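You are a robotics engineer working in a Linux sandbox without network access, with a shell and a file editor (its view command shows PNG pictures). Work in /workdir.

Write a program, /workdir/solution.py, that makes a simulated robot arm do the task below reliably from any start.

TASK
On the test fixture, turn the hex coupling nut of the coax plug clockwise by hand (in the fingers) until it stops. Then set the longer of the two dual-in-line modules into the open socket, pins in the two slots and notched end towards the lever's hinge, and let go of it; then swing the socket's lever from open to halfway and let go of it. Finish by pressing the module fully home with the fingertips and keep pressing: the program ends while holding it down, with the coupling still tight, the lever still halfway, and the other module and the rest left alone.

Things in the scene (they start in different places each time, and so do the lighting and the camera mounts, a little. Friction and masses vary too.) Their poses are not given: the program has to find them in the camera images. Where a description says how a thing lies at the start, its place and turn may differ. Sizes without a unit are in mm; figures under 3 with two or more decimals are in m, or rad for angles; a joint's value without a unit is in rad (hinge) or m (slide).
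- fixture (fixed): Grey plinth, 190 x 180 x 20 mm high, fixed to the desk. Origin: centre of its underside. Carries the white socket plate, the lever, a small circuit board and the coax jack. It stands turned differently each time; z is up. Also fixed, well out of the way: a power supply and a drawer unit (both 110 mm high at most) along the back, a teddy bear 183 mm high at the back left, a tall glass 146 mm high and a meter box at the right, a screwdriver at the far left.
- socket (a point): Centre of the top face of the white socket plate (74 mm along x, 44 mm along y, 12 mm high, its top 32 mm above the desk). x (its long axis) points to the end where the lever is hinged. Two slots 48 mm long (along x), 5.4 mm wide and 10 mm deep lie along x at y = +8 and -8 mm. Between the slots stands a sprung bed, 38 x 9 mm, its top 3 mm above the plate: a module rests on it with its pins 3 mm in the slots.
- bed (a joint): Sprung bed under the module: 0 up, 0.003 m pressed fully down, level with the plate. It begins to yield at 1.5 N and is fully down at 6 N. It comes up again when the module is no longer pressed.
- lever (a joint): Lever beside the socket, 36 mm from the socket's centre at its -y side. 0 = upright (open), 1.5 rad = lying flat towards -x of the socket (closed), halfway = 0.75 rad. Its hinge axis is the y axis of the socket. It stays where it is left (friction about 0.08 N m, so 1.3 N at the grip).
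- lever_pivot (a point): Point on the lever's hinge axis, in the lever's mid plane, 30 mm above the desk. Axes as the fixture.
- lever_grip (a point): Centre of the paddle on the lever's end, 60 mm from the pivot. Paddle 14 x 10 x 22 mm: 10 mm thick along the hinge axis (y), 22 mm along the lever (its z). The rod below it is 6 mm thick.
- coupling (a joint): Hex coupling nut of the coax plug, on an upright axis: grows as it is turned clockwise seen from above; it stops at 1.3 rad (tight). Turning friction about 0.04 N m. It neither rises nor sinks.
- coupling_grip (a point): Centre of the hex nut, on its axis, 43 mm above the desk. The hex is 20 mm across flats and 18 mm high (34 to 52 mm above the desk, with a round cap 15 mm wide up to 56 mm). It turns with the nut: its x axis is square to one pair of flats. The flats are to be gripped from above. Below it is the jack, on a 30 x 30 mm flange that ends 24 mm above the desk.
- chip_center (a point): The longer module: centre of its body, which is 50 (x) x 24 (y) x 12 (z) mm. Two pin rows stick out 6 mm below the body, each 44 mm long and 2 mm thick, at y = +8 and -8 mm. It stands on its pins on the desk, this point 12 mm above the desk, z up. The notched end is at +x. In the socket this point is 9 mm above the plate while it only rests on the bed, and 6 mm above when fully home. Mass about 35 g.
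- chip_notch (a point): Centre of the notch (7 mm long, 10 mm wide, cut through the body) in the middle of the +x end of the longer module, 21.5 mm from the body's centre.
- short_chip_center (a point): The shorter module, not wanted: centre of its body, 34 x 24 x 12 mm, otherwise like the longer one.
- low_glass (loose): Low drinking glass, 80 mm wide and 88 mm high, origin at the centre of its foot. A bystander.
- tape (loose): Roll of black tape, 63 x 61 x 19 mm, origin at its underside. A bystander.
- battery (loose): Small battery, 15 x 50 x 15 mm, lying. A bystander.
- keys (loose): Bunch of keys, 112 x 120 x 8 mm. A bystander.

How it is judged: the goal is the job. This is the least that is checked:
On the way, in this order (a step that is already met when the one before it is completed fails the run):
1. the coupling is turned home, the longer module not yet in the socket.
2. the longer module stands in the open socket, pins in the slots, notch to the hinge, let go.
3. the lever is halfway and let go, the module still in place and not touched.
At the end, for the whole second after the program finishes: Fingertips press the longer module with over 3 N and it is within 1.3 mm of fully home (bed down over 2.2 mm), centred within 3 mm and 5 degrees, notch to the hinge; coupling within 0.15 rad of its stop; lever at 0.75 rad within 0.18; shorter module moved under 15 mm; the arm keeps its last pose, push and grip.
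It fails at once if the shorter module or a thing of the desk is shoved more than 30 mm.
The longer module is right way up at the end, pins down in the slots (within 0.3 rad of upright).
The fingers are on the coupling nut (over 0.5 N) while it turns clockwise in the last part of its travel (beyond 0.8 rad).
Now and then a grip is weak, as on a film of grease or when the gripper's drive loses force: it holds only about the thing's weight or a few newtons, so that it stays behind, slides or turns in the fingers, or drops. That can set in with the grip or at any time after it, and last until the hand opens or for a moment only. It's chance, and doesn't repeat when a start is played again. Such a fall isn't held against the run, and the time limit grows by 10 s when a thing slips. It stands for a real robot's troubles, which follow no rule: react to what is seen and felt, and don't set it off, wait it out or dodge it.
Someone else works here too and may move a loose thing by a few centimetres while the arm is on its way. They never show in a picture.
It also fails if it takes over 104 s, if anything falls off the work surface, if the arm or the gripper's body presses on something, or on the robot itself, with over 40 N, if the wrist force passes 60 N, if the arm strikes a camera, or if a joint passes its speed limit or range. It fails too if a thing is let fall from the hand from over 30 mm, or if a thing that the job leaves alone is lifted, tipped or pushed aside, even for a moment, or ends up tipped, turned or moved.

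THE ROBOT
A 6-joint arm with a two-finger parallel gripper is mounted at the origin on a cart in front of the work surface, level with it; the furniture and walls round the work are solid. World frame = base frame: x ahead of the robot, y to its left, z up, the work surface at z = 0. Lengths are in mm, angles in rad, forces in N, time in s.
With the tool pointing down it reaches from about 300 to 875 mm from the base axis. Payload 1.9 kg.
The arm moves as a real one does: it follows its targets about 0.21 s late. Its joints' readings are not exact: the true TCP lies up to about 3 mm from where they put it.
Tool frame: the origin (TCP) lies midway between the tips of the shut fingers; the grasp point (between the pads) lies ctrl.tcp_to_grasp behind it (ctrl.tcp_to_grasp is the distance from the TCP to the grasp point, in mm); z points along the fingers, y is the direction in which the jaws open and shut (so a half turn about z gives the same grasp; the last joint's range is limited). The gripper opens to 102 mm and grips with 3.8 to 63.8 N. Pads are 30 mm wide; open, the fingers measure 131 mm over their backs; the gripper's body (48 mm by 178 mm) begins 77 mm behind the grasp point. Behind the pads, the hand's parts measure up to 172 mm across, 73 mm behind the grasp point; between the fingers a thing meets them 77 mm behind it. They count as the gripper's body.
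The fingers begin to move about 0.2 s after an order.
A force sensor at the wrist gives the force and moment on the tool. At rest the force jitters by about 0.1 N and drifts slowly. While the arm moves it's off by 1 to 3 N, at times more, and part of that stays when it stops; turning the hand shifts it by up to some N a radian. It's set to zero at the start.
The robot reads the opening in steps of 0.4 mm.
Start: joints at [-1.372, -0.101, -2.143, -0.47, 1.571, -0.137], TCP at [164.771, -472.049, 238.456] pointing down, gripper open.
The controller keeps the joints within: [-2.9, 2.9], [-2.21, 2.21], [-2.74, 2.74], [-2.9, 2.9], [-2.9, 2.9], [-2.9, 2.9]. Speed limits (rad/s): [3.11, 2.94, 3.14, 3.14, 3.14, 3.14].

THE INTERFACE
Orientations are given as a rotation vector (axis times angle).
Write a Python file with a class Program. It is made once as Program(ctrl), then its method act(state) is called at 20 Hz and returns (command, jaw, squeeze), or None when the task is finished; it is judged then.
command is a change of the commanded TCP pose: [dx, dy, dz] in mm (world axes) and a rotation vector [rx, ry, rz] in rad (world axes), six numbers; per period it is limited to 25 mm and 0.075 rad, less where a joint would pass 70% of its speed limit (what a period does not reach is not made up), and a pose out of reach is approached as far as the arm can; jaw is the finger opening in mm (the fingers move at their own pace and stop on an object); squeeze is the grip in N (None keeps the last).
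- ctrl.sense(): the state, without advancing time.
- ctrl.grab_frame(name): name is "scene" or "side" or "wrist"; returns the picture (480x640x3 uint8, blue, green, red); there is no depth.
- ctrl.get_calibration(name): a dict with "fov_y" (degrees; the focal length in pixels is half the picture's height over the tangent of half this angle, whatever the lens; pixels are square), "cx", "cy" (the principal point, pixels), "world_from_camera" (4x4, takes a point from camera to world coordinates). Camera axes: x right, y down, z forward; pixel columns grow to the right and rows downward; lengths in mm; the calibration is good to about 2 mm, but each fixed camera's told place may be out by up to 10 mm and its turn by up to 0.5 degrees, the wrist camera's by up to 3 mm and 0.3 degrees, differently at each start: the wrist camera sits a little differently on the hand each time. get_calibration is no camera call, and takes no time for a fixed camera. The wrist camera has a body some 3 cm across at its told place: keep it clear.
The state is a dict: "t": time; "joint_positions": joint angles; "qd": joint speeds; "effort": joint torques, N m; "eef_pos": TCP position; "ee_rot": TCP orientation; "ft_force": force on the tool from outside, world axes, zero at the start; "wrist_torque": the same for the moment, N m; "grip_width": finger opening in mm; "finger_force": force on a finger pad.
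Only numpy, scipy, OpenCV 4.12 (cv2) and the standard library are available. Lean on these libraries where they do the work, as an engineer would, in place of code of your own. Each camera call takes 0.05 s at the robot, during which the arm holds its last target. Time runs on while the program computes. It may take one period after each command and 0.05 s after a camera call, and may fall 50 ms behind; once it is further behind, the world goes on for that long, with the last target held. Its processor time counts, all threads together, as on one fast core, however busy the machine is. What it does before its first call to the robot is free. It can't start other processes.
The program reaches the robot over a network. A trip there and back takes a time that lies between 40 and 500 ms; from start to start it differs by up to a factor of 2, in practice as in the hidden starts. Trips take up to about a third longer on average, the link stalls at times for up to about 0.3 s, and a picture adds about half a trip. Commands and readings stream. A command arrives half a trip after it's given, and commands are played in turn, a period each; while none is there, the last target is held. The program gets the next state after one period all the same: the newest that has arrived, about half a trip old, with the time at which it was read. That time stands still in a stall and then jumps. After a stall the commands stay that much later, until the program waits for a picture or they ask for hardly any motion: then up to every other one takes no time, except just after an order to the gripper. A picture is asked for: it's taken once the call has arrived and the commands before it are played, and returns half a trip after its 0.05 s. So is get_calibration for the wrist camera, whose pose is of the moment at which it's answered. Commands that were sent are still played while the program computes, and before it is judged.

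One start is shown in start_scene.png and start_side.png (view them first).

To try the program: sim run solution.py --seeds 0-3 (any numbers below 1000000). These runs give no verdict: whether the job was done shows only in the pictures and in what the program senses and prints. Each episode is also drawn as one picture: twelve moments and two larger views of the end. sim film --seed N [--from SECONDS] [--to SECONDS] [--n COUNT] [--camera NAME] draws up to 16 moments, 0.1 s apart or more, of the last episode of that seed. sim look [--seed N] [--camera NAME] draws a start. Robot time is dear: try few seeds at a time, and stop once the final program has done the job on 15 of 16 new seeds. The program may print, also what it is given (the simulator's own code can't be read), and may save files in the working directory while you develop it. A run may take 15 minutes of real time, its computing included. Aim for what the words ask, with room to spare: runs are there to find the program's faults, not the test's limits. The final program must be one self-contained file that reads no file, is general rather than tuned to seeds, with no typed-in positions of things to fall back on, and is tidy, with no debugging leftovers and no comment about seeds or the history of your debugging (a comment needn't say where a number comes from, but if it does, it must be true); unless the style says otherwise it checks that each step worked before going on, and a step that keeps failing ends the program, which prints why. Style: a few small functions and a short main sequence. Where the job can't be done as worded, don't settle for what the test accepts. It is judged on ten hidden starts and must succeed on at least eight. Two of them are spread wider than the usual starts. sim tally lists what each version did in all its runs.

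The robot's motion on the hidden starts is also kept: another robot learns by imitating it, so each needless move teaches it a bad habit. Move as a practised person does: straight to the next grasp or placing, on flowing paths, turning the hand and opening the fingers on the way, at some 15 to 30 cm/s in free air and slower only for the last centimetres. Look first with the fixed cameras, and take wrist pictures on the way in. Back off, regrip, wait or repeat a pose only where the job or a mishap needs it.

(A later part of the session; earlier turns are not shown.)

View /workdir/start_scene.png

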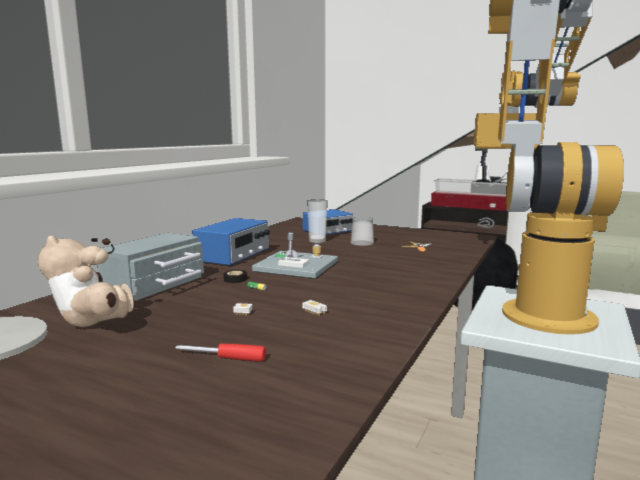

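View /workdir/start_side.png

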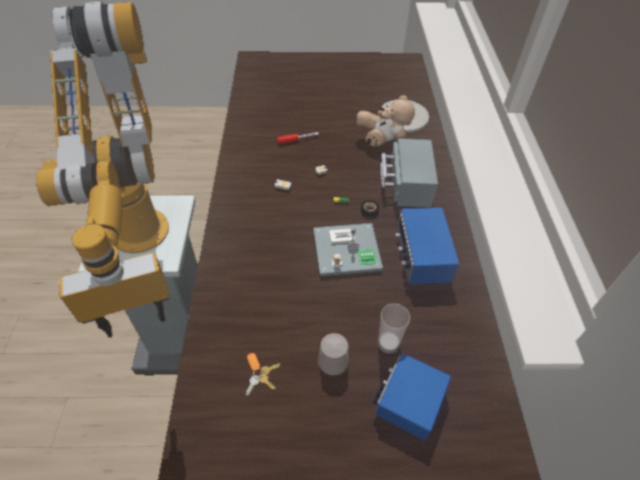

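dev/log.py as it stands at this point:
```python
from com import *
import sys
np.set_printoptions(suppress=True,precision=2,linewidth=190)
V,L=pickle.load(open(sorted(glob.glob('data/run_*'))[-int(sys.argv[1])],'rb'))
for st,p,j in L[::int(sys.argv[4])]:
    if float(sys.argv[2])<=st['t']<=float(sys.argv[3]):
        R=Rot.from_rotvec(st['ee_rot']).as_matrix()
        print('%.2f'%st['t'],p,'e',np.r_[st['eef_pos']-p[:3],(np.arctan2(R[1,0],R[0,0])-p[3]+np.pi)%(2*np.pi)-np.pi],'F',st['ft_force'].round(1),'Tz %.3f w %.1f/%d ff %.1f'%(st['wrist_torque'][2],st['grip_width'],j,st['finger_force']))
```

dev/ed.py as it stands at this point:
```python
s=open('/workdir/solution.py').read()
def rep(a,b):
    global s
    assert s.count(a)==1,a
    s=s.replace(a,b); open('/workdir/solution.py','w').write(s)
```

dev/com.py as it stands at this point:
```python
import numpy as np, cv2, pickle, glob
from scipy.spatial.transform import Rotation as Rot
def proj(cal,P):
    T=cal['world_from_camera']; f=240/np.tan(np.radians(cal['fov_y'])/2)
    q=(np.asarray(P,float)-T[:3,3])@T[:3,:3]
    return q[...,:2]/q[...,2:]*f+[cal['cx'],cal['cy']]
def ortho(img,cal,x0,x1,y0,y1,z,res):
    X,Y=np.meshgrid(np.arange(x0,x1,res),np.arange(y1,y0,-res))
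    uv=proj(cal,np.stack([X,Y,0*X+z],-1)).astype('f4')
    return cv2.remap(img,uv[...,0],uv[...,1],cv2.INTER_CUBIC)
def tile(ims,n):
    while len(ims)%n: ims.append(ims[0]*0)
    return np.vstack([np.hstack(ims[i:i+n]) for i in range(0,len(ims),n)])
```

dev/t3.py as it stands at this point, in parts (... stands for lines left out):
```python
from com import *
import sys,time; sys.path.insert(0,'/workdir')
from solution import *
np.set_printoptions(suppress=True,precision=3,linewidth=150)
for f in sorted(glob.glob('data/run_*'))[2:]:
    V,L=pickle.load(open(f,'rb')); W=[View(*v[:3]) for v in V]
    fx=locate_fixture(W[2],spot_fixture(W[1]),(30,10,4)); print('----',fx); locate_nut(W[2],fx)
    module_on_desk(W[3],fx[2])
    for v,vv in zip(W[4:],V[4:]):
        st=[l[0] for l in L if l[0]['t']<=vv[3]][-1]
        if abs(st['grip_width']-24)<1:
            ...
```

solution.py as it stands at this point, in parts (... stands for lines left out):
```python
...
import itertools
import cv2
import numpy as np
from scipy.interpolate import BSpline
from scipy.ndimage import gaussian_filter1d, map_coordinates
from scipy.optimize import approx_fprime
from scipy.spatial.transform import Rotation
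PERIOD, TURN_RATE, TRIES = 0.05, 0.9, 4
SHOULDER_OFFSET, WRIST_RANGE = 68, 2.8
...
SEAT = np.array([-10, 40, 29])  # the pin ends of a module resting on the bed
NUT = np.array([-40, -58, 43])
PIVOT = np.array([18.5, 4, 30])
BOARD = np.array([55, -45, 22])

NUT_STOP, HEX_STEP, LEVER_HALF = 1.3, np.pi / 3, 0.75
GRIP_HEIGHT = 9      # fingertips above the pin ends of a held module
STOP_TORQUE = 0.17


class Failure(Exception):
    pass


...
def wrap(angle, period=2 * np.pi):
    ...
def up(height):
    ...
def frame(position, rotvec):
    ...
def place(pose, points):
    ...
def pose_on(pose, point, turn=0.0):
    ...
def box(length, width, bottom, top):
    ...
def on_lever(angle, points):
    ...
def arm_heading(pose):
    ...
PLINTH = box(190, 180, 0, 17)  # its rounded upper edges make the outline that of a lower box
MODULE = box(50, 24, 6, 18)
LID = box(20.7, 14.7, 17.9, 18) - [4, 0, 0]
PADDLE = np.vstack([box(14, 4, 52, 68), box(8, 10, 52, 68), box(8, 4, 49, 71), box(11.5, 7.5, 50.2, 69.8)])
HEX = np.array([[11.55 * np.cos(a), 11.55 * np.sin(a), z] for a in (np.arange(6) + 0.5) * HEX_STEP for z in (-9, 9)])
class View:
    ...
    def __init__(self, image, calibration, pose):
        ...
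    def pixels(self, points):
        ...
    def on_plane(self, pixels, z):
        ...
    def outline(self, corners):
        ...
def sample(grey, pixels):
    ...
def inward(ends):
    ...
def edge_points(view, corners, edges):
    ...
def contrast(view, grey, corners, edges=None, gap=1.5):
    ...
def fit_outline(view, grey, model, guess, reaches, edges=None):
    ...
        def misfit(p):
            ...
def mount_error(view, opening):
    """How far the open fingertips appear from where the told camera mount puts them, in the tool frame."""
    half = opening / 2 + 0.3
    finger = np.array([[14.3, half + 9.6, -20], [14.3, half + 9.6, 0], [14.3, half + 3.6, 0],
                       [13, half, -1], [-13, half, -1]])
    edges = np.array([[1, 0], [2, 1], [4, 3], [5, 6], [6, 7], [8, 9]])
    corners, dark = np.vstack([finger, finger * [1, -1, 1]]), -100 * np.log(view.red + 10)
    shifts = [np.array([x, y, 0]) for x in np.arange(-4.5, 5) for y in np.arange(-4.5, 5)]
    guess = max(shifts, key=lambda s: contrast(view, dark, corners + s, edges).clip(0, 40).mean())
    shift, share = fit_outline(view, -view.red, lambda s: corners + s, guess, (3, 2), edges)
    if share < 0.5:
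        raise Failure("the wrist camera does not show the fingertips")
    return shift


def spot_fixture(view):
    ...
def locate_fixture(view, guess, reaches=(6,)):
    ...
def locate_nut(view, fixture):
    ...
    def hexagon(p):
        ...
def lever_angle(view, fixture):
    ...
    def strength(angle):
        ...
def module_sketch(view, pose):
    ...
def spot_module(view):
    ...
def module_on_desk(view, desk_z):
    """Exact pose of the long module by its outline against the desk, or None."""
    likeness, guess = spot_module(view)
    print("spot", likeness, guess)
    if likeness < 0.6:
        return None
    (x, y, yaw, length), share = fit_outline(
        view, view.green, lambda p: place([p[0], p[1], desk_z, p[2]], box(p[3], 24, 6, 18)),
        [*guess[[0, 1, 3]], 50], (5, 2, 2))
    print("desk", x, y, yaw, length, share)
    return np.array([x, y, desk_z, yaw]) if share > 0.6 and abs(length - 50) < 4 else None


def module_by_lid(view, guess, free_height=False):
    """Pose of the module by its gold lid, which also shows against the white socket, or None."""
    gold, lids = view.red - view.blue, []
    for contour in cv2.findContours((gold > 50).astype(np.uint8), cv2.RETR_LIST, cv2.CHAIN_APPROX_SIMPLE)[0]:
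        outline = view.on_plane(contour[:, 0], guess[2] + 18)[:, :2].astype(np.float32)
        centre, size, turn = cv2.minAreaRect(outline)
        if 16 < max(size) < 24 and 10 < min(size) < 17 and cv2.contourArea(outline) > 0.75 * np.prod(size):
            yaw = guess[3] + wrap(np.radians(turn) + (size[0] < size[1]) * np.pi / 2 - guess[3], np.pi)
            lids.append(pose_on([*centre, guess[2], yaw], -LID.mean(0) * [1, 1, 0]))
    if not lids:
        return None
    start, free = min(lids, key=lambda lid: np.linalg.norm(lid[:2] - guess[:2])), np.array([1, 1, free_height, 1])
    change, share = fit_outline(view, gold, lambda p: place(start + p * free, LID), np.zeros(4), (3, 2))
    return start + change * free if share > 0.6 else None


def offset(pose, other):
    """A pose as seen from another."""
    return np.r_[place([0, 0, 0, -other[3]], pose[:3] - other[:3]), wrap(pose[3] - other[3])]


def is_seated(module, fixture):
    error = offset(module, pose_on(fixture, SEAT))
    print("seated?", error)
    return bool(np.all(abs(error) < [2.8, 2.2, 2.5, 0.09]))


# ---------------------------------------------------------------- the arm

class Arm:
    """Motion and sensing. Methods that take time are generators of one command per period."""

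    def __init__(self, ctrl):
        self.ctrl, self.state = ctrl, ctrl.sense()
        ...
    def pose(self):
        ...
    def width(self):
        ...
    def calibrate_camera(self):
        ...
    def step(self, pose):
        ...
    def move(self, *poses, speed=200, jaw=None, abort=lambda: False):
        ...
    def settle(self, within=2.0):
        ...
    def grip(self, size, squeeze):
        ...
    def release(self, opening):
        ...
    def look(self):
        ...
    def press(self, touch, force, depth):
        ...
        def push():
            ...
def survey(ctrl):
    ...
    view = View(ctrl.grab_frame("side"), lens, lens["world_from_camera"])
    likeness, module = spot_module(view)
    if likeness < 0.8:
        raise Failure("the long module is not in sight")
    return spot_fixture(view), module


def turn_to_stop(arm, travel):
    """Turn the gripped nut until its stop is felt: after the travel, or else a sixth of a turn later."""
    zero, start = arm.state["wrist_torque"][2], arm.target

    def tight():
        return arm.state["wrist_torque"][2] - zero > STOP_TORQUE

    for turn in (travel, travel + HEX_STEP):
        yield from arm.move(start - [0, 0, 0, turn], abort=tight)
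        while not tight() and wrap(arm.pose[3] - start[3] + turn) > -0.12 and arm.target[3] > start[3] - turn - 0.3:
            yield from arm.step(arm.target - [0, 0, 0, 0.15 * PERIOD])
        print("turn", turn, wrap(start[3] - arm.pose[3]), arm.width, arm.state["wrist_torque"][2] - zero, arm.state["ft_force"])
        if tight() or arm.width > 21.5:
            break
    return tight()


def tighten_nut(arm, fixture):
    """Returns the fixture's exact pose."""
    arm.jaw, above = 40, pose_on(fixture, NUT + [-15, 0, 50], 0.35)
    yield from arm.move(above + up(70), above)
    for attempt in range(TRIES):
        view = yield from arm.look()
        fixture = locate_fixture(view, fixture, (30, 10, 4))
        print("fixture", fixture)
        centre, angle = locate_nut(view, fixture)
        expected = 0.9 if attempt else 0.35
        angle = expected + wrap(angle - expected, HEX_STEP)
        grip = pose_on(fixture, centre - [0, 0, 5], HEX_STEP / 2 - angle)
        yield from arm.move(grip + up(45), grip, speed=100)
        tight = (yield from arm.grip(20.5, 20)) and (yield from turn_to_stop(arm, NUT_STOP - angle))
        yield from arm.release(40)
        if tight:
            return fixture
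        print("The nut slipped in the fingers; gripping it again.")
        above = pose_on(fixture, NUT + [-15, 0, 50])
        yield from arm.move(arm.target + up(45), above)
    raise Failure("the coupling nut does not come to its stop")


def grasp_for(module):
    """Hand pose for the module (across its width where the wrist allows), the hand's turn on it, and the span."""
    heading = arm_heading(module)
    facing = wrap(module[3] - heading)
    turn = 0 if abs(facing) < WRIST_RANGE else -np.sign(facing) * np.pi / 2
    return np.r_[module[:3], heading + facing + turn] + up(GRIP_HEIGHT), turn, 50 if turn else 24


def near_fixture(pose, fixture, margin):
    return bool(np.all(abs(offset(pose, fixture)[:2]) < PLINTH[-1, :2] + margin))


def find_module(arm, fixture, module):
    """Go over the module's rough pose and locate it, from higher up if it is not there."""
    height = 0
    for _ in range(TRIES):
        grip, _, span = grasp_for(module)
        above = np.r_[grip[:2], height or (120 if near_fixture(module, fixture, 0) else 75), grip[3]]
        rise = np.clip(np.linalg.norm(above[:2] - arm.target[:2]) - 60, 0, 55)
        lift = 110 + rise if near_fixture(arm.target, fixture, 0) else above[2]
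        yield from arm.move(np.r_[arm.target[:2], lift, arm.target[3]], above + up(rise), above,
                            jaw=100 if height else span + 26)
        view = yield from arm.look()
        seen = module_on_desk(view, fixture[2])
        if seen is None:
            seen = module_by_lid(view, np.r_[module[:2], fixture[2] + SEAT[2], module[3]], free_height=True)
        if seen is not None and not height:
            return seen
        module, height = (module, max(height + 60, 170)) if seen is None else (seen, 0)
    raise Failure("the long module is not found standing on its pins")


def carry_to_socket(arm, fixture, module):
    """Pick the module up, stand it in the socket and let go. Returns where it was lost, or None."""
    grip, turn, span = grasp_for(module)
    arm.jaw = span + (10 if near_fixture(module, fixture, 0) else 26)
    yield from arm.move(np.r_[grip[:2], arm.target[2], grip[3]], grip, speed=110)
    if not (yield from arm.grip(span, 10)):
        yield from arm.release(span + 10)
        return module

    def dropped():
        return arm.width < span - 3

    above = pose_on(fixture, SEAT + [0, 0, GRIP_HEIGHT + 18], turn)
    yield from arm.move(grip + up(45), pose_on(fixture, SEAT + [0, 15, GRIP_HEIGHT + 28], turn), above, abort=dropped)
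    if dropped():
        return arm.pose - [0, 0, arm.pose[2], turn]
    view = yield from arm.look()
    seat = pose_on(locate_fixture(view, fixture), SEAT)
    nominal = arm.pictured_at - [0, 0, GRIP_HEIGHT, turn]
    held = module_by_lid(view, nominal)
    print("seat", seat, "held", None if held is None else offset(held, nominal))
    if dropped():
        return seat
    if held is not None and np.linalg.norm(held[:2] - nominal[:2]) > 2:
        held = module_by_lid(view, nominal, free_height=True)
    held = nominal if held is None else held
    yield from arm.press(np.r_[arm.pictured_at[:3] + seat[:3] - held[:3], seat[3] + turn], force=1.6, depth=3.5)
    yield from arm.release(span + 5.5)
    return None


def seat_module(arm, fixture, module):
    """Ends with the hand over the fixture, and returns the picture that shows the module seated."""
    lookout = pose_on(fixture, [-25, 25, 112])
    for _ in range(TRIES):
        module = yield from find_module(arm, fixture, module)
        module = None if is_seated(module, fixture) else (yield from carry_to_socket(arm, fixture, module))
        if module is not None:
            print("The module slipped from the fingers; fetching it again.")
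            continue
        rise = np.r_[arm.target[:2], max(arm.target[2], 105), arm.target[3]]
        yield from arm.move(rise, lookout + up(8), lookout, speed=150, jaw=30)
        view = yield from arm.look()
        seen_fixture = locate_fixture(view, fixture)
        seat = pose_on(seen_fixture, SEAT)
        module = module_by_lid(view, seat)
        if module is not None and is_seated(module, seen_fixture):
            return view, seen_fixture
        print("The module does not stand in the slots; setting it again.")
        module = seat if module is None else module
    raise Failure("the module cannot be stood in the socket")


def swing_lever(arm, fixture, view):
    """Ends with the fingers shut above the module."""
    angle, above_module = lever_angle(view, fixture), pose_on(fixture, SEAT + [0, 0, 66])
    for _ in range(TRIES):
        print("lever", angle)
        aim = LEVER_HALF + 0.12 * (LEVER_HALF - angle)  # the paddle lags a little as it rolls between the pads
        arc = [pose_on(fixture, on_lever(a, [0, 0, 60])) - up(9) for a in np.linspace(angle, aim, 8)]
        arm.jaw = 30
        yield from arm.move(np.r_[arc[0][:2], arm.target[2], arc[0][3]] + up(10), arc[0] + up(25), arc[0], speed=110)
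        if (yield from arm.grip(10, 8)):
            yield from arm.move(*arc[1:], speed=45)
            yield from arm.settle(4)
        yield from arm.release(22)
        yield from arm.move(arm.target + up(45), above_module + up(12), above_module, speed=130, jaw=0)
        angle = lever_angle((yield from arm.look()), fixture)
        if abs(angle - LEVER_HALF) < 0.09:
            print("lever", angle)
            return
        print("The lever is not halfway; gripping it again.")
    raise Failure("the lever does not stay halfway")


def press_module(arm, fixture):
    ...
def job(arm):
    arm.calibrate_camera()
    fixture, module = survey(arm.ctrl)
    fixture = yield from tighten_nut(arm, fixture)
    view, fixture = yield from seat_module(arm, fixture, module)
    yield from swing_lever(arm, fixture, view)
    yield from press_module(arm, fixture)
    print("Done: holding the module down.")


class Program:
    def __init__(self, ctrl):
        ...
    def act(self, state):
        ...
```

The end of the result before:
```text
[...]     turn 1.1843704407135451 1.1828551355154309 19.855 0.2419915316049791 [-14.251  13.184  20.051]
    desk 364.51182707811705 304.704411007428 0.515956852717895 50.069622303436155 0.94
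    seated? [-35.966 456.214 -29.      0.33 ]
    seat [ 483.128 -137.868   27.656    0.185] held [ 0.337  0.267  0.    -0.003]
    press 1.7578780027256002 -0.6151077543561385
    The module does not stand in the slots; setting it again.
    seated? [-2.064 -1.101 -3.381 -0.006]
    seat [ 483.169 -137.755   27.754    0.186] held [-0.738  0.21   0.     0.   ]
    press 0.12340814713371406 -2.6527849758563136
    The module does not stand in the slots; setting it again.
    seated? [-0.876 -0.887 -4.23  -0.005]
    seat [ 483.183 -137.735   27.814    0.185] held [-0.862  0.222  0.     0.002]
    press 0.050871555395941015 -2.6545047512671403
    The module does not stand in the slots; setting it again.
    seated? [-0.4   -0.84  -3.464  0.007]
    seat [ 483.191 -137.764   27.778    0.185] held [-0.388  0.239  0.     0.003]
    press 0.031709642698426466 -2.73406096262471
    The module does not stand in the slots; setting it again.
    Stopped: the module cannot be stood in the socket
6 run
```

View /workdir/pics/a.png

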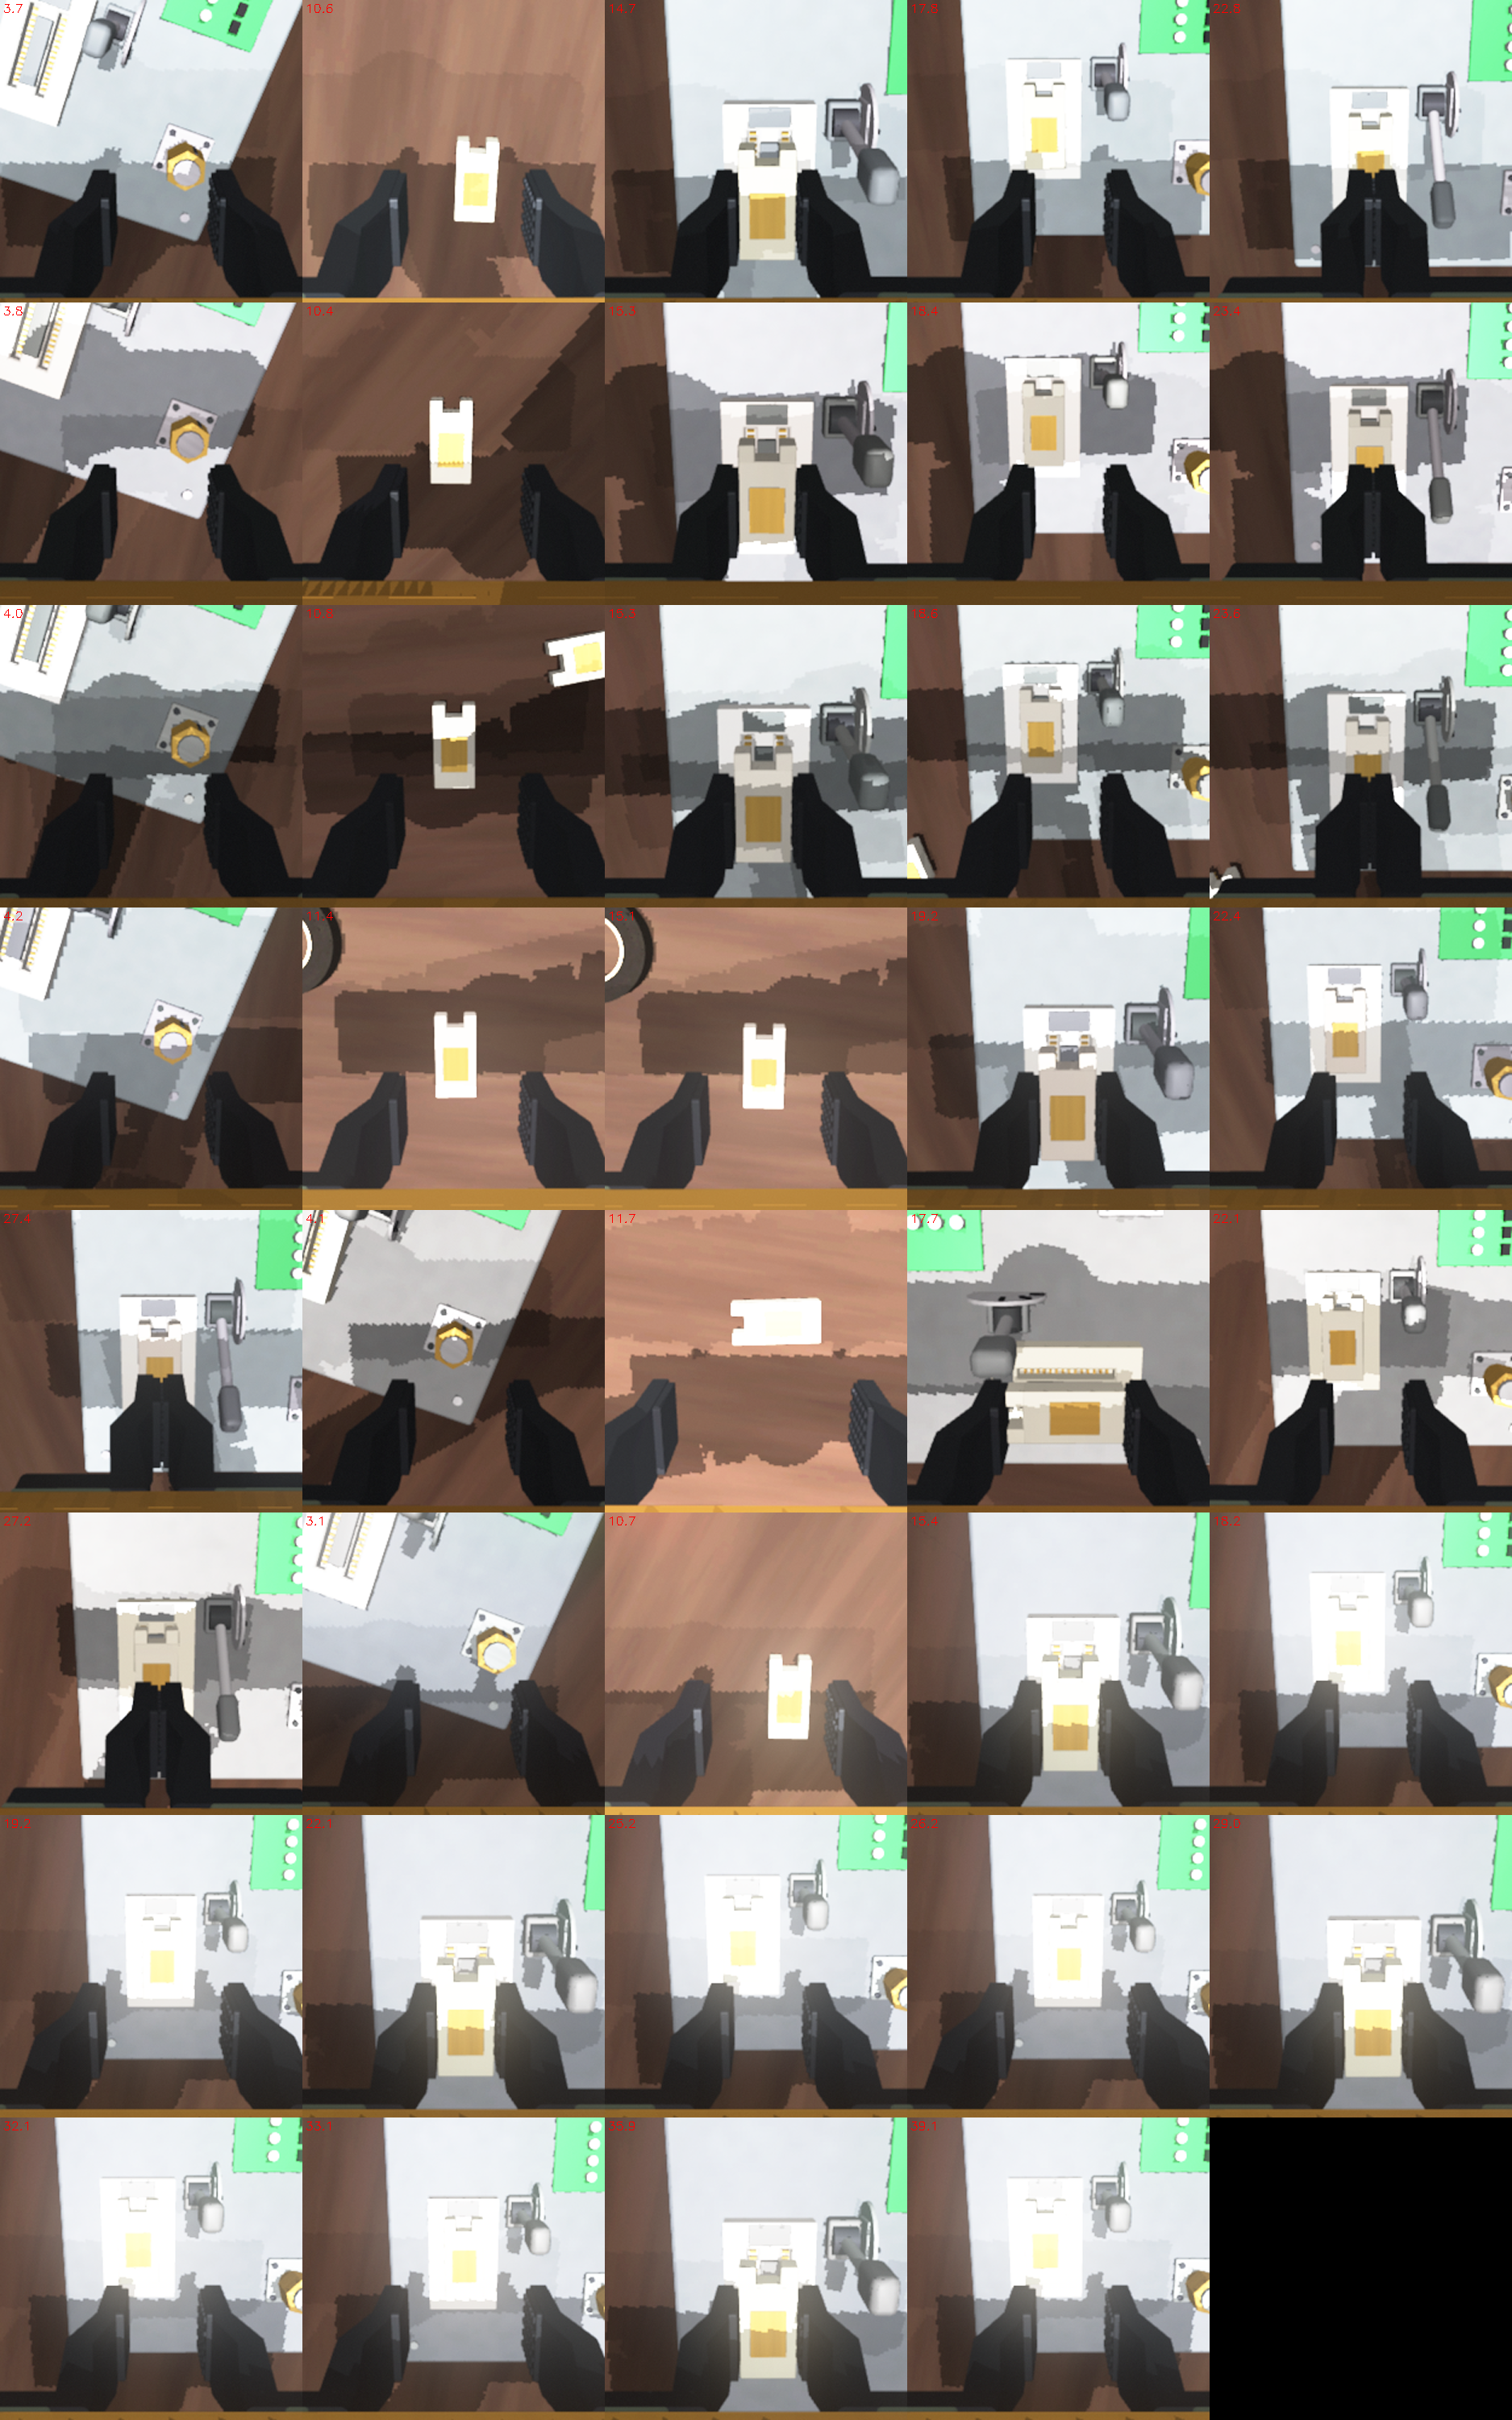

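```bash
cd /workdir; python3 dev/log.py 3 12.5 14.2 1; echo; python3 dev/log.py 1 4.4 7.6 2; echo; python3 dev/log.py 2 5.4 8.6 2
```

```text
12.54 [663.91 265.34   7.08  -1.49] e [-0.82  0.17 28.97 -0.  ] F [ 0.3 -0.8 -0.2] Tz 0.003 w 50.2/50 ff 0.0
12.59 [663.91 265.34   7.08  -1.49] e [-0.76 -0.02 22.74 -0.  ] F [ 0.2  1.1 -0.3] Tz 0.004 w 50.2/50 ff 0.0
12.64 [663.91 265.34   7.08  -1.49] e [-0.73 -0.15 16.99 -0.  ] F [-0.1  0.3  0.1] Tz -0.012 w 50.2/50 ff 0.0
12.69 [663.91 265.34   7.08  -1.49] e [-0.74 -0.25 11.93 -0.  ] F [ 0.9  0.7 -0.2] Tz -0.000 w 50.2/50 ff 0.0
12.74 [663.91 265.34   7.08  -1.49] e [-0.78 -0.31  7.79 -0.  ] F [-0.9  0.6 -0.4] Tz -0.004 w 50.2/50 ff 0.0
12.79 [663.91 265.34   7.08  -1.49] e [-0.78 -0.35  4.78 -0.  ] F [ 0.4  0.1 -0.1] Tz 0.002 w 50.2/50 ff 0.0
12.84 [663.91 265.34   7.08  -1.49] e [-0.66 -0.33  2.96 -0.  ] F [ 0.1  0.1 -0.3] Tz 0.007 w 50.2/50 ff 0.0
12.89 [663.91 265.34   7.08  -1.49] e [-0.38 -0.26  2.13 -0.  ] F [ 0.   0.2 -0.2] Tz 0.000 w 50.2/50 ff 0.0
12.94 [663.91 265.34   7.08  -1.49] e [-0.04 -0.16  1.9  -0.  ] F [-0.3 -0.1 -0.2] Tz 0.002 w 50.2/0 ff 0.0
13.00 [663.91 265.34   7.08  -1.49] e [ 0.29 -0.06  1.91  0.  ] F [0.1 0.2 0.3] Tz -0.001 w 50.2/0 ff 0.0
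13.04 [663.91 265.34   7.08  -1.49] e [ 0.43 -0.02  1.9   0.  ] F [0.1 0.1 0.2] Tz 0.006 w 50.2/0 ff 0.0
13.09 [663.91 265.34   7.08  -1.49] e [ 0.48 -0.01  1.79  0.  ] F [-0.2  0.2  0.1] Tz -0.004 w 50.2/0 ff 0.0
13.14 [663.91 265.34   7.08  -1.49] e [ 0.44 -0.02  1.58  0.  ] F [-0.   0.2  0.1] Tz -0.004 w 50.2/0 ff 0.0
13.19 [663.91 265.34   7.08  -1.49] e [ 0.38 -0.04  1.34  0.  ] F [-0.3  0.2  0. ] Tz 0.003 w 50.2/0 ff 0.0
13.25 [663.91 265.34   7.08  -1.49] e [ 0.3  -0.06  1.08  0.  ] F [-0.1  0.4  0.2] Tz -0.000 w 50.2/0 ff 0.0
13.29 [663.91 265.34   7.08  -1.49] e [ 0.25 -0.07  0.92  0.  ] F [-0.1  0.5 -0. ] Tz -0.009 w 50.2/0 ff 0.0
13.34 [663.91 265.34   7.08  -1.49] e [ 0.2  -0.09  0.78  0.  ] F [-0.4  0.4  0.3] Tz -0.008 w 43.3/0 ff 0.0
13.40 [663.91 265.34   7.08  -1.49] e [ 0.17 -0.1   0.66  0.  ] F [-0.1  0.2  0.3] Tz -0.007 w 29.2/0 ff 0.0
13.44 [663.91 265.34   7.08  -1.49] e [ 0.16 -0.1   0.63  0.  ] F [-0.2  0.2  0.9] Tz 0.004 w 23.8/0 ff 10.0
13.49 [663.9  265.31   7.95  -1.49] e [ 0.18 -0.07 -0.24 -0.  ] F [-0.5  0.1  1.1] Tz -0.003 w 23.8/0 ff 10.0
13.53 [663.88 265.14  10.47  -1.49] e [ 0.21  0.11 -2.76 -0.  ] F [-0.6  0.1  1.1] Tz -0.001 w 23.8/0 ff 10.0
13.59 [663.76 264.37  14.47  -1.49] e [ 0.32  0.87 -6.76 -0.  ] F [-0.7  0.2  1.6] Tz -0.002 w 23.8/0 ff 10.0
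13.64 [663.47 262.41  19.6   -1.48] e [  0.59   2.83 -11.94  -0.01] F [-0.3  0.5  0.5] Tz -0.006 w 23.8/0 ff 3.2
13.69 [662.92 258.7   25.31  -1.46] e [  1.12   6.53 -17.71  -0.03] F [0.1 0.4 0.3] Tz 0.002 w 23.8/0 ff 1.1
13.74 [662.08 253.01  30.94  -1.44] e [  1.95  12.21 -23.38  -0.06] F [0.1 0.2 0.1] Tz 0.001 w 23.8/0 ff 1.0
13.79 [660.97 245.53  36.1   -1.4 ] e [  3.06  19.69 -28.51  -0.09] F [-0.1  0.1 -0.3] Tz -0.002 w 23.8/0 ff 0.9
13.85 [659.64 236.53  40.63  -1.36] e [  4.42  28.54 -32.35  -0.13] F [ 0.2  0.2 -0.5] Tz -0.003 w 23.8/0 ff 0.9
13.89 [658.12 226.3   44.51  -1.31] e [  5.78  38.44 -34.97  -0.17] F [ 0.5  0.7 -0.8] Tz -0.001 w 23.8/0 ff 0.9
13.94 [656.46 215.06  47.78  -1.26] e [  7.12  48.82 -35.61  -0.22] F [-0.   0.3 -1.1] Tz -0.005 w 23.8/0 ff 0.9
13.99 [654.67 203.01  50.52  -1.21] e [  8.57  59.25 -34.43  -0.26] F [-0.1  1.1 -0. ] Tz -0.007 w 22.4/0 ff 0.0
14.03 [654.68 203.05  52.2   -1.21] e [  8.33  57.01 -32.04  -0.25] F [-0.3  1.5 -0.2] Tz -0.003 w 9.7/0 ff 0.0
14.09 [654.75 203.55  56.78  -1.21] e [  7.92  51.86 -30.34  -0.23] F [ 1.8  2.8 -0.7] Tz -0.000 w 2.9/0 ff 0.0
14.14 [655.07 205.72  63.28  -1.22] e [  7.11  44.08 -31.53  -0.19] F [ 1.4  2.5 -0.1] Tz -0.012 w 1.1/0 ff 0.0
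14.19 [655.86 211.15  69.68  -1.25] e [  5.53  31.52 -33.01  -0.13] F [0.4 0.8 0.8] Tz 0.005 w 0.4/0 ff 0.0

4.47 [ 472.63 -239.3    36.03    0.59] e [-0.11 -0.08  1.59 -0.  ] F [-0.4  1.  -0.1] Tz -0.017 w 40.1/0 ff 0.0
4.57 [ 472.63 -239.3    36.03    0.59] e [ 0.33 -0.38  1.64 -0.  ] F [-0.6  0.5  0.1] Tz -0.008 w 40.1/0 ff 0.0
4.67 [ 472.63 -239.3    36.03    0.59] e [ 0.37 -0.4   1.37 -0.  ] F [-0.6  0.6  0. ] Tz -0.007 w 40.1/0 ff 0.0
4.77 [ 472.63 -239.3    36.03    0.59] e [ 0.27 -0.33  0.99  0.  ] F [-0.5  0.1  0. ] Tz 0.002 w 31.8/0 ff 0.0
4.87 [ 472.63 -239.3    36.03    0.59] e [ 0.25 -0.33  0.81  0.  ] F [-2.7  1.9  3.8] Tz -0.042 w 19.9/0 ff 20.0
4.97 [ 472.63 -239.3    36.03    0.56] e [ 0.26 -0.33  0.8   0.04] F [-3.5  2.1  5. ] Tz -0.033 w 19.9/0 ff 20.0
5.07 [ 472.63 -239.3    36.03    0.49] e [ 0.27 -0.33  0.79  0.1 ] F [-4.4  2.8  6.6] Tz -0.032 w 19.9/0 ff 20.0
5.17 [ 472.63 -239.3    36.03    0.41] e [ 0.27 -0.33  0.79  0.18] F [-5.   3.   7.3] Tz 0.036 w 19.9/0 ff 20.0
5.27 [ 472.63 -239.3    36.03    0.31] e [ 0.26 -0.32  0.78  0.25] F [-5.6  3.5  7.5] Tz 0.041 w 19.9/0 ff 20.0
5.37 [ 472.63 -239.3    36.03    0.19] e [ 0.25 -0.29  0.77  0.32] F [-7.   5.2  9.3] Tz 0.049 w 19.9/0 ff 20.0
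5.47 [ 472.63 -239.3    36.03    0.06] e [ 0.25 -0.25  0.76  0.37] F [-9.7  6.  11. ] Tz 0.066 w 19.9/0 ff 20.0
5.57 [ 472.63 -239.3    36.03   -0.06] e [ 0.24 -0.19  0.74  0.4 ] F [-12.5   7.8  13.7] Tz 0.051 w 19.9/0 ff 20.0
5.67 [ 472.63 -239.3    36.03   -0.19] e [ 0.23 -0.12  0.72  0.42] F [-14.6   8.9  15.9] Tz 0.062 w 19.9/0 ff 20.0
5.77 [ 472.63 -239.3    36.03   -0.3 ] e [ 0.22 -0.03  0.7   0.42] F [-15.3  10.9  18.9] Tz 0.054 w 19.9/0 ff 20.0
5.87 [ 472.63 -239.3    36.03   -0.41] e [0.23 0.06 0.68 0.4 ] F [-15.9  12.7  20.4] Tz 0.067 w 19.9/0 ff 20.0
5.97 [ 472.63 -239.3    36.03   -0.49] e [0.24 0.15 0.67 0.37] F [-17.   14.1  21.8] Tz 0.069 w 19.9/0 ff 20.0
6.07 [ 472.63 -239.3    36.03   -0.55] e [0.26 0.24 0.65 0.31] F [-16.5  13.2  22.4] Tz 0.075 w 19.9/0 ff 20.0
6.17 [ 472.63 -239.3    36.03   -0.59] e [0.29 0.31 0.65 0.24] F [-17.1  14.2  23.4] Tz 0.051 w 19.9/0 ff 20.0
6.27 [ 472.63 -239.3    36.03   -0.6 ] e [0.32 0.38 0.64 0.16] F [-17.4  14.8  23.7] Tz 0.057 w 19.9/0 ff 20.0
6.37 [ 472.63 -239.3    36.03   -0.61] e [0.34 0.43 0.64 0.11] F [-17.6  15.   23.8] Tz 0.056 w 19.9/0 ff 20.0
6.47 [ 472.63 -239.3    36.03   -0.63] e [0.36 0.46 0.64 0.08] F [-17.7  15.1  23.8] Tz 0.059 w 19.9/0 ff 20.0
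6.57 [ 472.63 -239.3    36.03   -0.64] e [0.37 0.48 0.64 0.06] F [-17.7  15.8  23.9] Tz 0.058 w 19.9/0 ff 20.0
6.67 [ 472.63 -239.3    36.03   -0.64] e [0.41 0.45 0.66 0.04] F [-11.3  11.5  17.6] Tz 0.303 w 19.9/40 ff 20.0
6.77 [ 472.63 -239.3    36.03   -0.64] e [0.46 0.44 0.69 0.03] F [-6.2  7.5 12.2] Tz 0.457 w 19.9/40 ff 20.0
6.87 [ 472.63 -239.3    36.03   -0.64] e [0.51 0.41 0.72 0.02] F [-3.7  5.7  8.3] Tz 0.505 w 19.9/40 ff 20.0
6.97 [ 472.63 -239.3    36.03   -0.64] e [0.42 0.25 0.63 0.01] F [-0.2  0.   0. ] Tz -0.007 w 28.2/40 ff 0.0
7.07 [ 472.63 -239.29   36.48   -0.64] e [0.41 0.26 0.01 0.  ] F [-0.1  0.3 -0.3] Tz 0.002 w 38.6/40 ff 0.0
7.17 [ 472.61 -239.22   39.95   -0.64] e [ 0.41  0.19 -3.51  0.  ] F [-0.2  0.1 -0. ] Tz 0.003 w 39.7/40 ff 0.0
7.27 [ 472.54 -238.79   46.66   -0.64] e [  0.44  -0.31 -10.22   0.  ] F [-0.2 -0.  -0.3] Tz 0.000 w 40.1/40 ff 0.0
7.37 [ 472.3  -237.36   56.33   -0.64] e [  0.3   -1.73 -19.81  -0.  ] F [-0.2 -0.6 -0.7] Tz -0.003 w 40.1/40 ff 0.0
7.47 [ 471.72 -234.02   68.46   -0.63] e [  0.69  -5.07 -29.38  -0.01] F [-0.3  0.1 -0.6] Tz 0.001 w 40.1/40 ff 0.0
7.57 [ 470.64 -227.69   82.23   -0.62] e [  2.03 -11.57 -36.93  -0.02] F [-0.6  0.5 -0.5] Tz 0.002 w 40.1/40 ff 0.0

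5.40 [ 612.73 -218.08   35.71    0.51] e [-0.57 -0.21  2.37  0.  ] F [ 1.1  0.1 -0.5] Tz -0.013 w 40.1/40 ff 0.0
5.51 [ 612.73 -218.08   35.71    0.51] e [ 0.01 -0.38  1.68  0.  ] F [1.4 0.5 0.1] Tz -0.021 w 40.1/0 ff 0.0
5.60 [ 612.73 -218.08   35.71    0.51] e [ 0.31 -0.44  1.62 -0.  ] F [1.4 0.5 0.2] Tz -0.009 w 40.1/0 ff 0.0
5.71 [ 612.73 -218.08   35.71    0.51] e [ 0.32 -0.39  1.28 -0.  ] F [ 1.3  0.5 -0.1] Tz -0.029 w 40.1/0 ff 0.0
5.81 [ 612.73 -218.08   35.71    0.51] e [ 0.24 -0.32  0.92 -0.  ] F [1.6 0.6 0.3] Tz 0.002 w 36.5/0 ff 0.0
5.90 [ 612.73 -218.08   35.71    0.51] e [ 0.19 -0.2   0.72  0.  ] F [-4.9  4.1  5. ] Tz -0.018 w 19.9/0 ff 20.2
6.00 [ 612.73 -218.08   35.71    0.49] e [ 0.18 -0.19  0.71  0.02] F [-4.6  3.   5.4] Tz -0.023 w 19.9/0 ff 20.0
6.10 [ 612.73 -218.08   35.71    0.44] e [ 0.18 -0.19  0.71  0.07] F [-4.8  3.   5.4] Tz -0.015 w 19.9/0 ff 20.0
6.21 [ 612.73 -218.08   35.71    0.36] e [ 0.18 -0.19  0.71  0.15] F [-5.   3.   5.7] Tz 0.041 w 19.9/0 ff 20.0
6.31 [ 612.73 -218.08   35.71    0.26] e [ 0.18 -0.19  0.71  0.23] F [-5.1  3.7  5.6] Tz 0.044 w 19.9/0 ff 20.0
6.41 [ 612.73 -218.08   35.71    0.15] e [ 0.17 -0.17  0.7   0.31] F [-6.2  4.2  6.9] Tz 0.043 w 19.9/0 ff 20.0
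6.49 [ 612.73 -218.08   35.71    0.02] e [ 0.17 -0.13  0.69  0.38] F [-8.1  4.5  8.3] Tz 0.058 w 19.9/0 ff 20.0
6.60 [ 612.73 -218.08   35.71   -0.1 ] e [ 0.17 -0.07  0.68  0.42] F [-10.6   6.2  10.1] Tz 0.044 w 19.9/0 ff 20.0
6.71 [ 612.73 -218.08   35.71   -0.23] e [0.16 0.   0.66 0.44] F [-12.2   6.9  11.7] Tz 0.048 w 19.9/0 ff 20.0
6.80 [ 612.73 -218.08   35.71   -0.34] e [0.16 0.08 0.65 0.45] F [-15.5   8.4  14. ] Tz 0.060 w 19.9/0 ff 20.0
6.90 [ 612.73 -218.08   35.71   -0.44] e [0.16 0.17 0.63 0.43] F [-17.1   9.   16.1] Tz 0.048 w 19.9/0 ff 20.0
7.00 [ 612.73 -218.08   35.71   -0.52] e [0.17 0.27 0.62 0.39] F [-16.7  10.4  16.9] Tz 0.055 w 19.9/0 ff 20.0
7.10 [ 612.73 -218.08   35.71   -0.57] e [0.19 0.36 0.61 0.33] F [-18.   11.6  17.5] Tz 0.037 w 19.9/0 ff 20.0
7.20 [ 612.73 -218.08   35.71   -0.59] e [0.22 0.45 0.61 0.24] F [-18.6  10.8  17.4] Tz 0.042 w 19.9/0 ff 20.0
7.31 [ 612.73 -218.08   35.71   -0.6 ] e [0.25 0.52 0.61 0.16] F [-17.1  11.3  16.7] Tz 0.045 w 19.9/0 ff 20.0
7.41 [ 612.73 -218.08   35.71   -0.62] e [0.27 0.57 0.61 0.11] F [-18.8  10.5  16.7] Tz 0.043 w 19.9/0 ff 20.0
7.49 [ 612.73 -218.08   35.71   -0.63] e [0.28 0.59 0.61 0.08] F [-17.7  11.4  18.4] Tz 0.041 w 19.9/0 ff 20.0
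7.60 [ 612.73 -218.08   35.71   -0.65] e [0.29 0.62 0.61 0.07] F [-17.3  11.   17.3] Tz 0.031 w 19.9/0 ff 20.0
7.70 [ 612.73 -218.08   35.71   -0.65] e [0.33 0.61 0.64 0.05] F [-12.4   8.7  13.6] Tz 0.286 w 19.9/40 ff 20.0
7.81 [ 612.73 -218.08   35.71   -0.65] e [0.38 0.59 0.66 0.03] F [-5.6  5.6  9.6] Tz 0.417 w 19.9/40 ff 20.0
7.90 [ 612.73 -218.08   35.71   -0.65] e [0.42 0.56 0.69 0.02] F [-2.6  3.8  5.5] Tz 0.470 w 19.9/40 ff 20.0
8.01 [ 612.73 -218.08   35.71   -0.65] e [0.41 0.44 0.67 0.01] F [ 0.1 -0.6  0.3] Tz -0.019 w 23.5/40 ff 0.0
8.10 [ 612.73 -218.08   35.71   -0.65] e [0.37 0.46 0.52 0.  ] F [ 0.2 -0.1  0.3] Tz -0.010 w 37.2/40 ff 0.0
8.21 [ 612.72 -218.05   37.63   -0.65] e [ 0.34  0.45 -1.52  0.  ] F [ 0.3 -0.5  0.2] Tz -0.000 w 39.7/40 ff 0.0
8.31 [ 612.67 -217.86   43.21   -0.64] e [ 0.34  0.13 -7.12  0.  ] F [ 0.6 -0.2  0.1] Tz -0.008 w 40.1/40 ff 0.0
8.41 [ 612.43 -217.09   52.17   -0.64] e [  0.49  -0.9  -16.07  -0.  ] F [ 0.6 -0.2 -0.1] Tz -0.014 w 40.1/40 ff 0.0
8.50 [ 611.79 -215.01   64.1    -0.63] e [  0.92  -3.07 -27.6   -0.02] F [ 0.3  0.1 -0.6] Tz -0.012 w 40.1/40 ff 0.0
8.60 [ 610.43 -210.57   78.37   -0.61] e [  2.13  -7.47 -38.54  -0.04] F [ 0.4 -0.1  0.4] Tz -0.014 w 40.1/40 ff 0.0
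```

```bash
cd /workdir; cat > dev/e4.py <<'E'
import ed
from ed import rep
def between(a,b,new):
    i=ed.s.index(a); j=ed.s.index(b); rep(ed.s[i:j],new)
rep("[[14.3, half + 9.6, -20], [14.3, half + 9.6, 0], [14.3, half + 3.6, 0],","[[15, half + 9.6, -20], [15, half + 9.6, 0], [15, half + 3.6, 0],")
rep("STOP_TORQUE = 0.17","STOP_TORQUE = 0.15")
rep("abs(length - 50) < 4","abs(length - 50) < 7")
between("def module_by_lid","def offset",'''def module_by_lid(view, guess, free_height=False):
    """Pose of the module by its gold lid, which also shows against the white socket, or None."""
    gold, lids = view.red - view.blue, []
    for level in (12, 25, 45, 80):  # glare bleaches the gold, shade yellows the white
        for contour in cv2.findContours((gold > level).astype(np.uint8), cv2.RETR_LIST, cv2.CHAIN_APPROX_SIMPLE)[0]:
            if len(contour) < 4 or not 200 < cv2.contourArea(contour) < 2000:
                continue
            outline = view.on_plane(contour[:, 0], guess[2] + 18)[:, :2].astype(np.float32)
            centre, size, turn = cv2.minAreaRect(outline)
            if 17 < max(size) < 24 and 11 < min(size) < 17.5 and cv2.contourArea(outline) > 0.8 * np.prod(size):
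                yaw = guess[3] + wrap(np.radians(turn) + (size[0] < size[1]) * np.pi / 2 - guess[3], np.pi)
                lids.append(pose_on([*centre, guess[2], yaw], -LID.mean(0) * [1, 1, 0]))
    start = min(lids, key=lambda lid: np.linalg.norm(lid[:2] - guess[:2]), default=guess)
    free = np.array([1, 1, free_height, 1])
    change, share = fit_outline(view, gold, lambda p: place(start + p * free, LID), np.zeros(4), (3, 2))
    return start + change * free if share > 0.7 and np.linalg.norm(start[:2] - guess[:2]) < 120 else None


def module_on_fixture(view, fixture, guess):
    """Pose of a module that stands on the socket or on the plinth, or None."""
    module = module_by_lid(view, np.r_[guess[:2], fixture[2] + SEAT[2] + 1.5, guess[3]])
    if module is not None and np.any(abs(offset(module, fixture)[:2] - SEAT[:2]) > [50, 30]):
        module = module_by_lid(view, np.r_[module[:2], fixture[2] + 20, module[3]])
    return module if module is not None and near_fixture(module, fixture) else None


''')
between("def offset","# ---------------------------------------------------------------- the arm","")
rep("def box(",'''def offset(pose, other):
    """A pose as seen from another."""
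    return np.r_[place([0, 0, 0, -other[3]], pose[:3] - other[:3]), wrap(pose[3] - other[3])]


def near_fixture(pose, fixture):
    return np.all(abs(offset(pose, fixture)[:2]) < [95, 90])


def box(''')
between("def near_fixture(pose, fixture, margin)","def swing_lever",'''def find_module(arm, fixture, module):
    """Go over the module's rough pose and locate it; if it is not there, search from higher up."""
    extra = 0
    for _ in range(TRIES):
        grip, _, span = grasp_for(module)
        above = np.r_[grip[:2], (120 if near_fixture(module, fixture) else 75) + extra, grip[3]]
        arch = np.clip(np.linalg.norm(above[:2] - arm.target[:2]) - 60, 0, 55)
        lift = 110 + arch if near_fixture(arm.target, fixture) else above[2]
        yield from arm.move(np.r_[arm.target[:2], lift, arm.target[3]], above + up(arch), above,
                            jaw=100 if extra else span + 26)
        view = yield from arm.look()
        seen = module_on_desk(view, fixture[2])
        if seen is None:
            seen = module_on_fixture(view, fixture, module)
        if seen is not None and not extra:
            return seen
        module, extra = (module, extra + 80) if seen is None else (seen, 0)
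    raise Failure("the long module is not found standing on its pins")


def fetch_module(arm, fixture, module):
    """Pick the module up and bring it over the socket. Returns where it was lost, or None."""
    grip, turn, span = grasp_for(module)
    if near_fixture(module, fixture):
        arm.jaw, grip[2] = span + 7, max(grip[2], fixture[2] + 34)  # clear of the lever and the socket plate
    else:
        arm.jaw = span + 26
    yield from arm.move(np.r_[grip[:2], arm.target[2], grip[3]], grip, speed=110)
    if not (yield from arm.grip(span, 10)):
        yield from arm.release(span + 7)
        return module
    above = pose_on(fixture, SEAT + [0, 0, GRIP_HEIGHT + 18], turn)
    entry = pose_on(fixture, SEAT + [0, 15, GRIP_HEIGHT + 26], turn)
    yield from arm.move(np.r_[grip[:2], above[2], grip[3]], entry, above, abort=lambda: arm.width < span - 3)
    return arm.pose - [0, 0, 0, turn] if arm.width < span - 3 else None


def stand_in_socket(arm, fixture, module):
    """Lower the module on to the bed and let go. Returns how far above the bed it met resistance, or None."""
    _, turn, span = grasp_for(module)
    view = yield from arm.look()
    if arm.width < span - 3:
        return None
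    seat, nominal = pose_on(locate_fixture(view, fixture), SEAT), arm.pictured_at - [0, 0, GRIP_HEIGHT, turn]
    held = module_by_lid(view, nominal)
    print("seat", seat, "held", None if held is None else offset(held, nominal))
    if held is not None and np.linalg.norm(held[:2] - nominal[:2]) > 2:  # it has slid in the fingers
        held = module_by_lid(view, nominal, free_height=True)
    if held is None or np.linalg.norm(held[:3] - nominal[:3]) > 15:
        held = nominal
    touch = np.r_[seat[:2] + nominal[:2] - held[:2], seat[2] + GRIP_HEIGHT + max(nominal[2] - held[2], 0), seat[3] + turn]
    felt = yield from arm.press(touch, force=1.6, depth=3.5)
    height = arm.pose[2] - touch[2]
    yield from arm.release(span + 5.5)
    return height if felt else None


def seat_module(arm, fixture, module):
    """Ends over the fixture. Returns its pose and the picture that shows the module seated."""
    lookout = pose_on(fixture, [-25, 25, 112])
    for _ in range(TRIES):
        module = yield from find_module(arm, fixture, module)
        lost_at = yield from fetch_module(arm, fixture, module)
        if lost_at is not None:
            print("The module slipped from the fingers; fetching it again.")
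            module = lost_at
            continue
        height = yield from stand_in_socket(arm, fixture, module)
        yield from arm.move(arm.target + up(68), lookout + up(8), lookout, speed=150, jaw=30)
        view = yield from arm.look()
        fixture = locate_fixture(view, fixture)
        module = pose_on(fixture, SEAT)
        seen = module_by_lid(view, module)
        print("seated?", None if seen is None else offset(seen, module))
        in_place = height is not None if seen is None else np.all(abs(offset(seen, module)) < [2, 1.7, 1, 0.07])
        if in_place and (height or 0) < 1.5:
            return fixture, view
        print("The module does not stand in the slots; setting it again.")
    raise Failure("the module cannot be stood in the socket")


''')
rep("view, fixture = yield from seat_module","fixture, view = yield from seat_module")
rep('''def turn_to_stop(arm, travel):
    """Turn the gripped nut until its stop is felt: after the travel, or else a sixth of a turn later."""
    zero, start = arm.state["wrist_torque"][2], arm.target
''','''def turn_to_stop(arm, travel):
    """Grip the nut and turn it until its stop is felt: after the travel, or else a sixth of a turn later."""
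    zero, start = arm.state["wrist_torque"][2], arm.target
    if not (yield from arm.grip(20.5, 16)):
        return False
''')
rep("(yield from arm.grip(20.5, 20)) and (yield from turn_to_stop(arm, NUT_STOP - angle))","yield from turn_to_stop(arm, NUT_STOP - angle + 0.03)")
E
python3 dev/e4.py; cat > dev/t3.py <<'E'
from com import *
import sys,time; sys.path.insert(0,'/workdir')
import solution
from solution import *
solution.print=lambda *a:0
np.set_printoptions(suppress=True,precision=2,linewidth=150)
for f in sorted(glob.glob('data/run_*'))[int(sys.argv[1]):]:
    V,L=pickle.load(open(f,'rb')); W=[View(*v[:3]) for v in V]
    fx=locate_fixture(W[2],spot_fixture(W[1]),(30,10,4)); 
    l,g=spot_module(W[3])
    if g is not None: print('desk',round(l,2),[fit_outline(W[3],gr,lambda p: place([p[0], p[1], fx[2], p[2]], box(p[3], 24, 6, 18)),[*g[[0,1,3]],50],(5,2,2)) for gr in (W[3].green,100*np.log(W[3].blue+10))])
    for v,vv in zip(W[4:],V[4:]):
        st=[l[0] for l in L if l[0]['t']<=vv[3]][-1]
        if abs(st['grip_width']-30)<1: g=pose_on(locate_fixture(v,fx),SEAT)
        else: continue
        t=time.time();m=module_by_lid(v,g);t=time.time()-t
        print('    ',m if m is None else offset(m,g),round(t,3),module_on_desk(v,0))
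E
python3 dev/t3.py 2 | sed 's/np.float64//g'
```

```text
desk 0.82 [(array([602.28, 379.76,   4.83,  50.56]), (0.9411764705882353)), (array([602.28, 379.78,   4.83,  50.52]), (0.9411764705882353))]
     [ 0.17 -0.45  0.   -0.  ] 0.009 None
desk 0.9 [(array([612.69, 240.7 ,   4.54,  49.59]), (0.94)), (array([612.7 , 240.72,   4.54,  49.78]), (0.9411764705882353))]
     [-0.07 -0.49  0.    0.  ] 0.05 None
desk 0.79 [(array([553.82, 331.56,   1.78,  50.07]), (0.9363636363636364)), (array([553.82, 331.54,   1.78,  50.18]), (0.9363636363636364))]
     [-0.44 -0.18  0.   -0.  ] 0.014 None
desk 0.85 [(array([612.95, 287.05,   2.25,  50.26]), (0.94)), (array([612.98, 287.07,   2.25,  50.31]), (0.94))]
     [ 0.23 -0.16  0.   -0.01] 0.006 None
desk 0.91 [(array([432.39, 288.37,   0.12,  50.11]), (0.94)), (array([432.37, 288.38,   0.12,  50.19]), (0.94))]
     [ 0.14 -0.56  0.   -0.  ] 0.01 None
desk 0.93 [(array([515.15, 141.27,   3.88,  47.96]), (0.9285714285714286)), (array([515.22, 141.31,   3.88,  48.09]), (0.9285714285714286))]
     [ 0.31 -0.29  0.   -0.  ] 0.027 None
desk 0.9 [(array([534.98, 213.63,   4.62,  47.81]), (0.9285714285714286)), (array([534.87, 212.59,   4.62,  50.2 ]), (0.9411764705882353))]
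     [ 0.24 -0.44  0.    0.  ] 0.005 None
desk 0.88 [(array([663.91, 265.34,   4.79,  50.11]), (0.94)), (array([663.89, 265.31,   4.79,  50.24]), (0.94))]
     [-0.06 -0.59  0.   -0.01] 0.009 None
desk 0.87 [(array([481.25, 248.76,   3.31,  50.64]), (0.9345794392523364)), (array([481.25, 248.78,   3.31,  50.64]), (0.9345794392523364))]
     [-0.26  0.15  0.   -0.  ] 0.063 None
desk 0.89 [(array([364.51, 304.7 ,   0.52,  50.07]), (0.94)), (array([364.5 , 304.7 ,   0.52,  50.13]), (0.94))]
     [-0.02 -0.66  0.   -0.  ] 0.019 None
     [ 1.61 -0.45  0.   -0.01] 0.012 None
     [ 2.02 -0.49  0.    0.  ] 0.018 None
     [ 1.33 -0.39  0.   -0.01] 0.019 None
```

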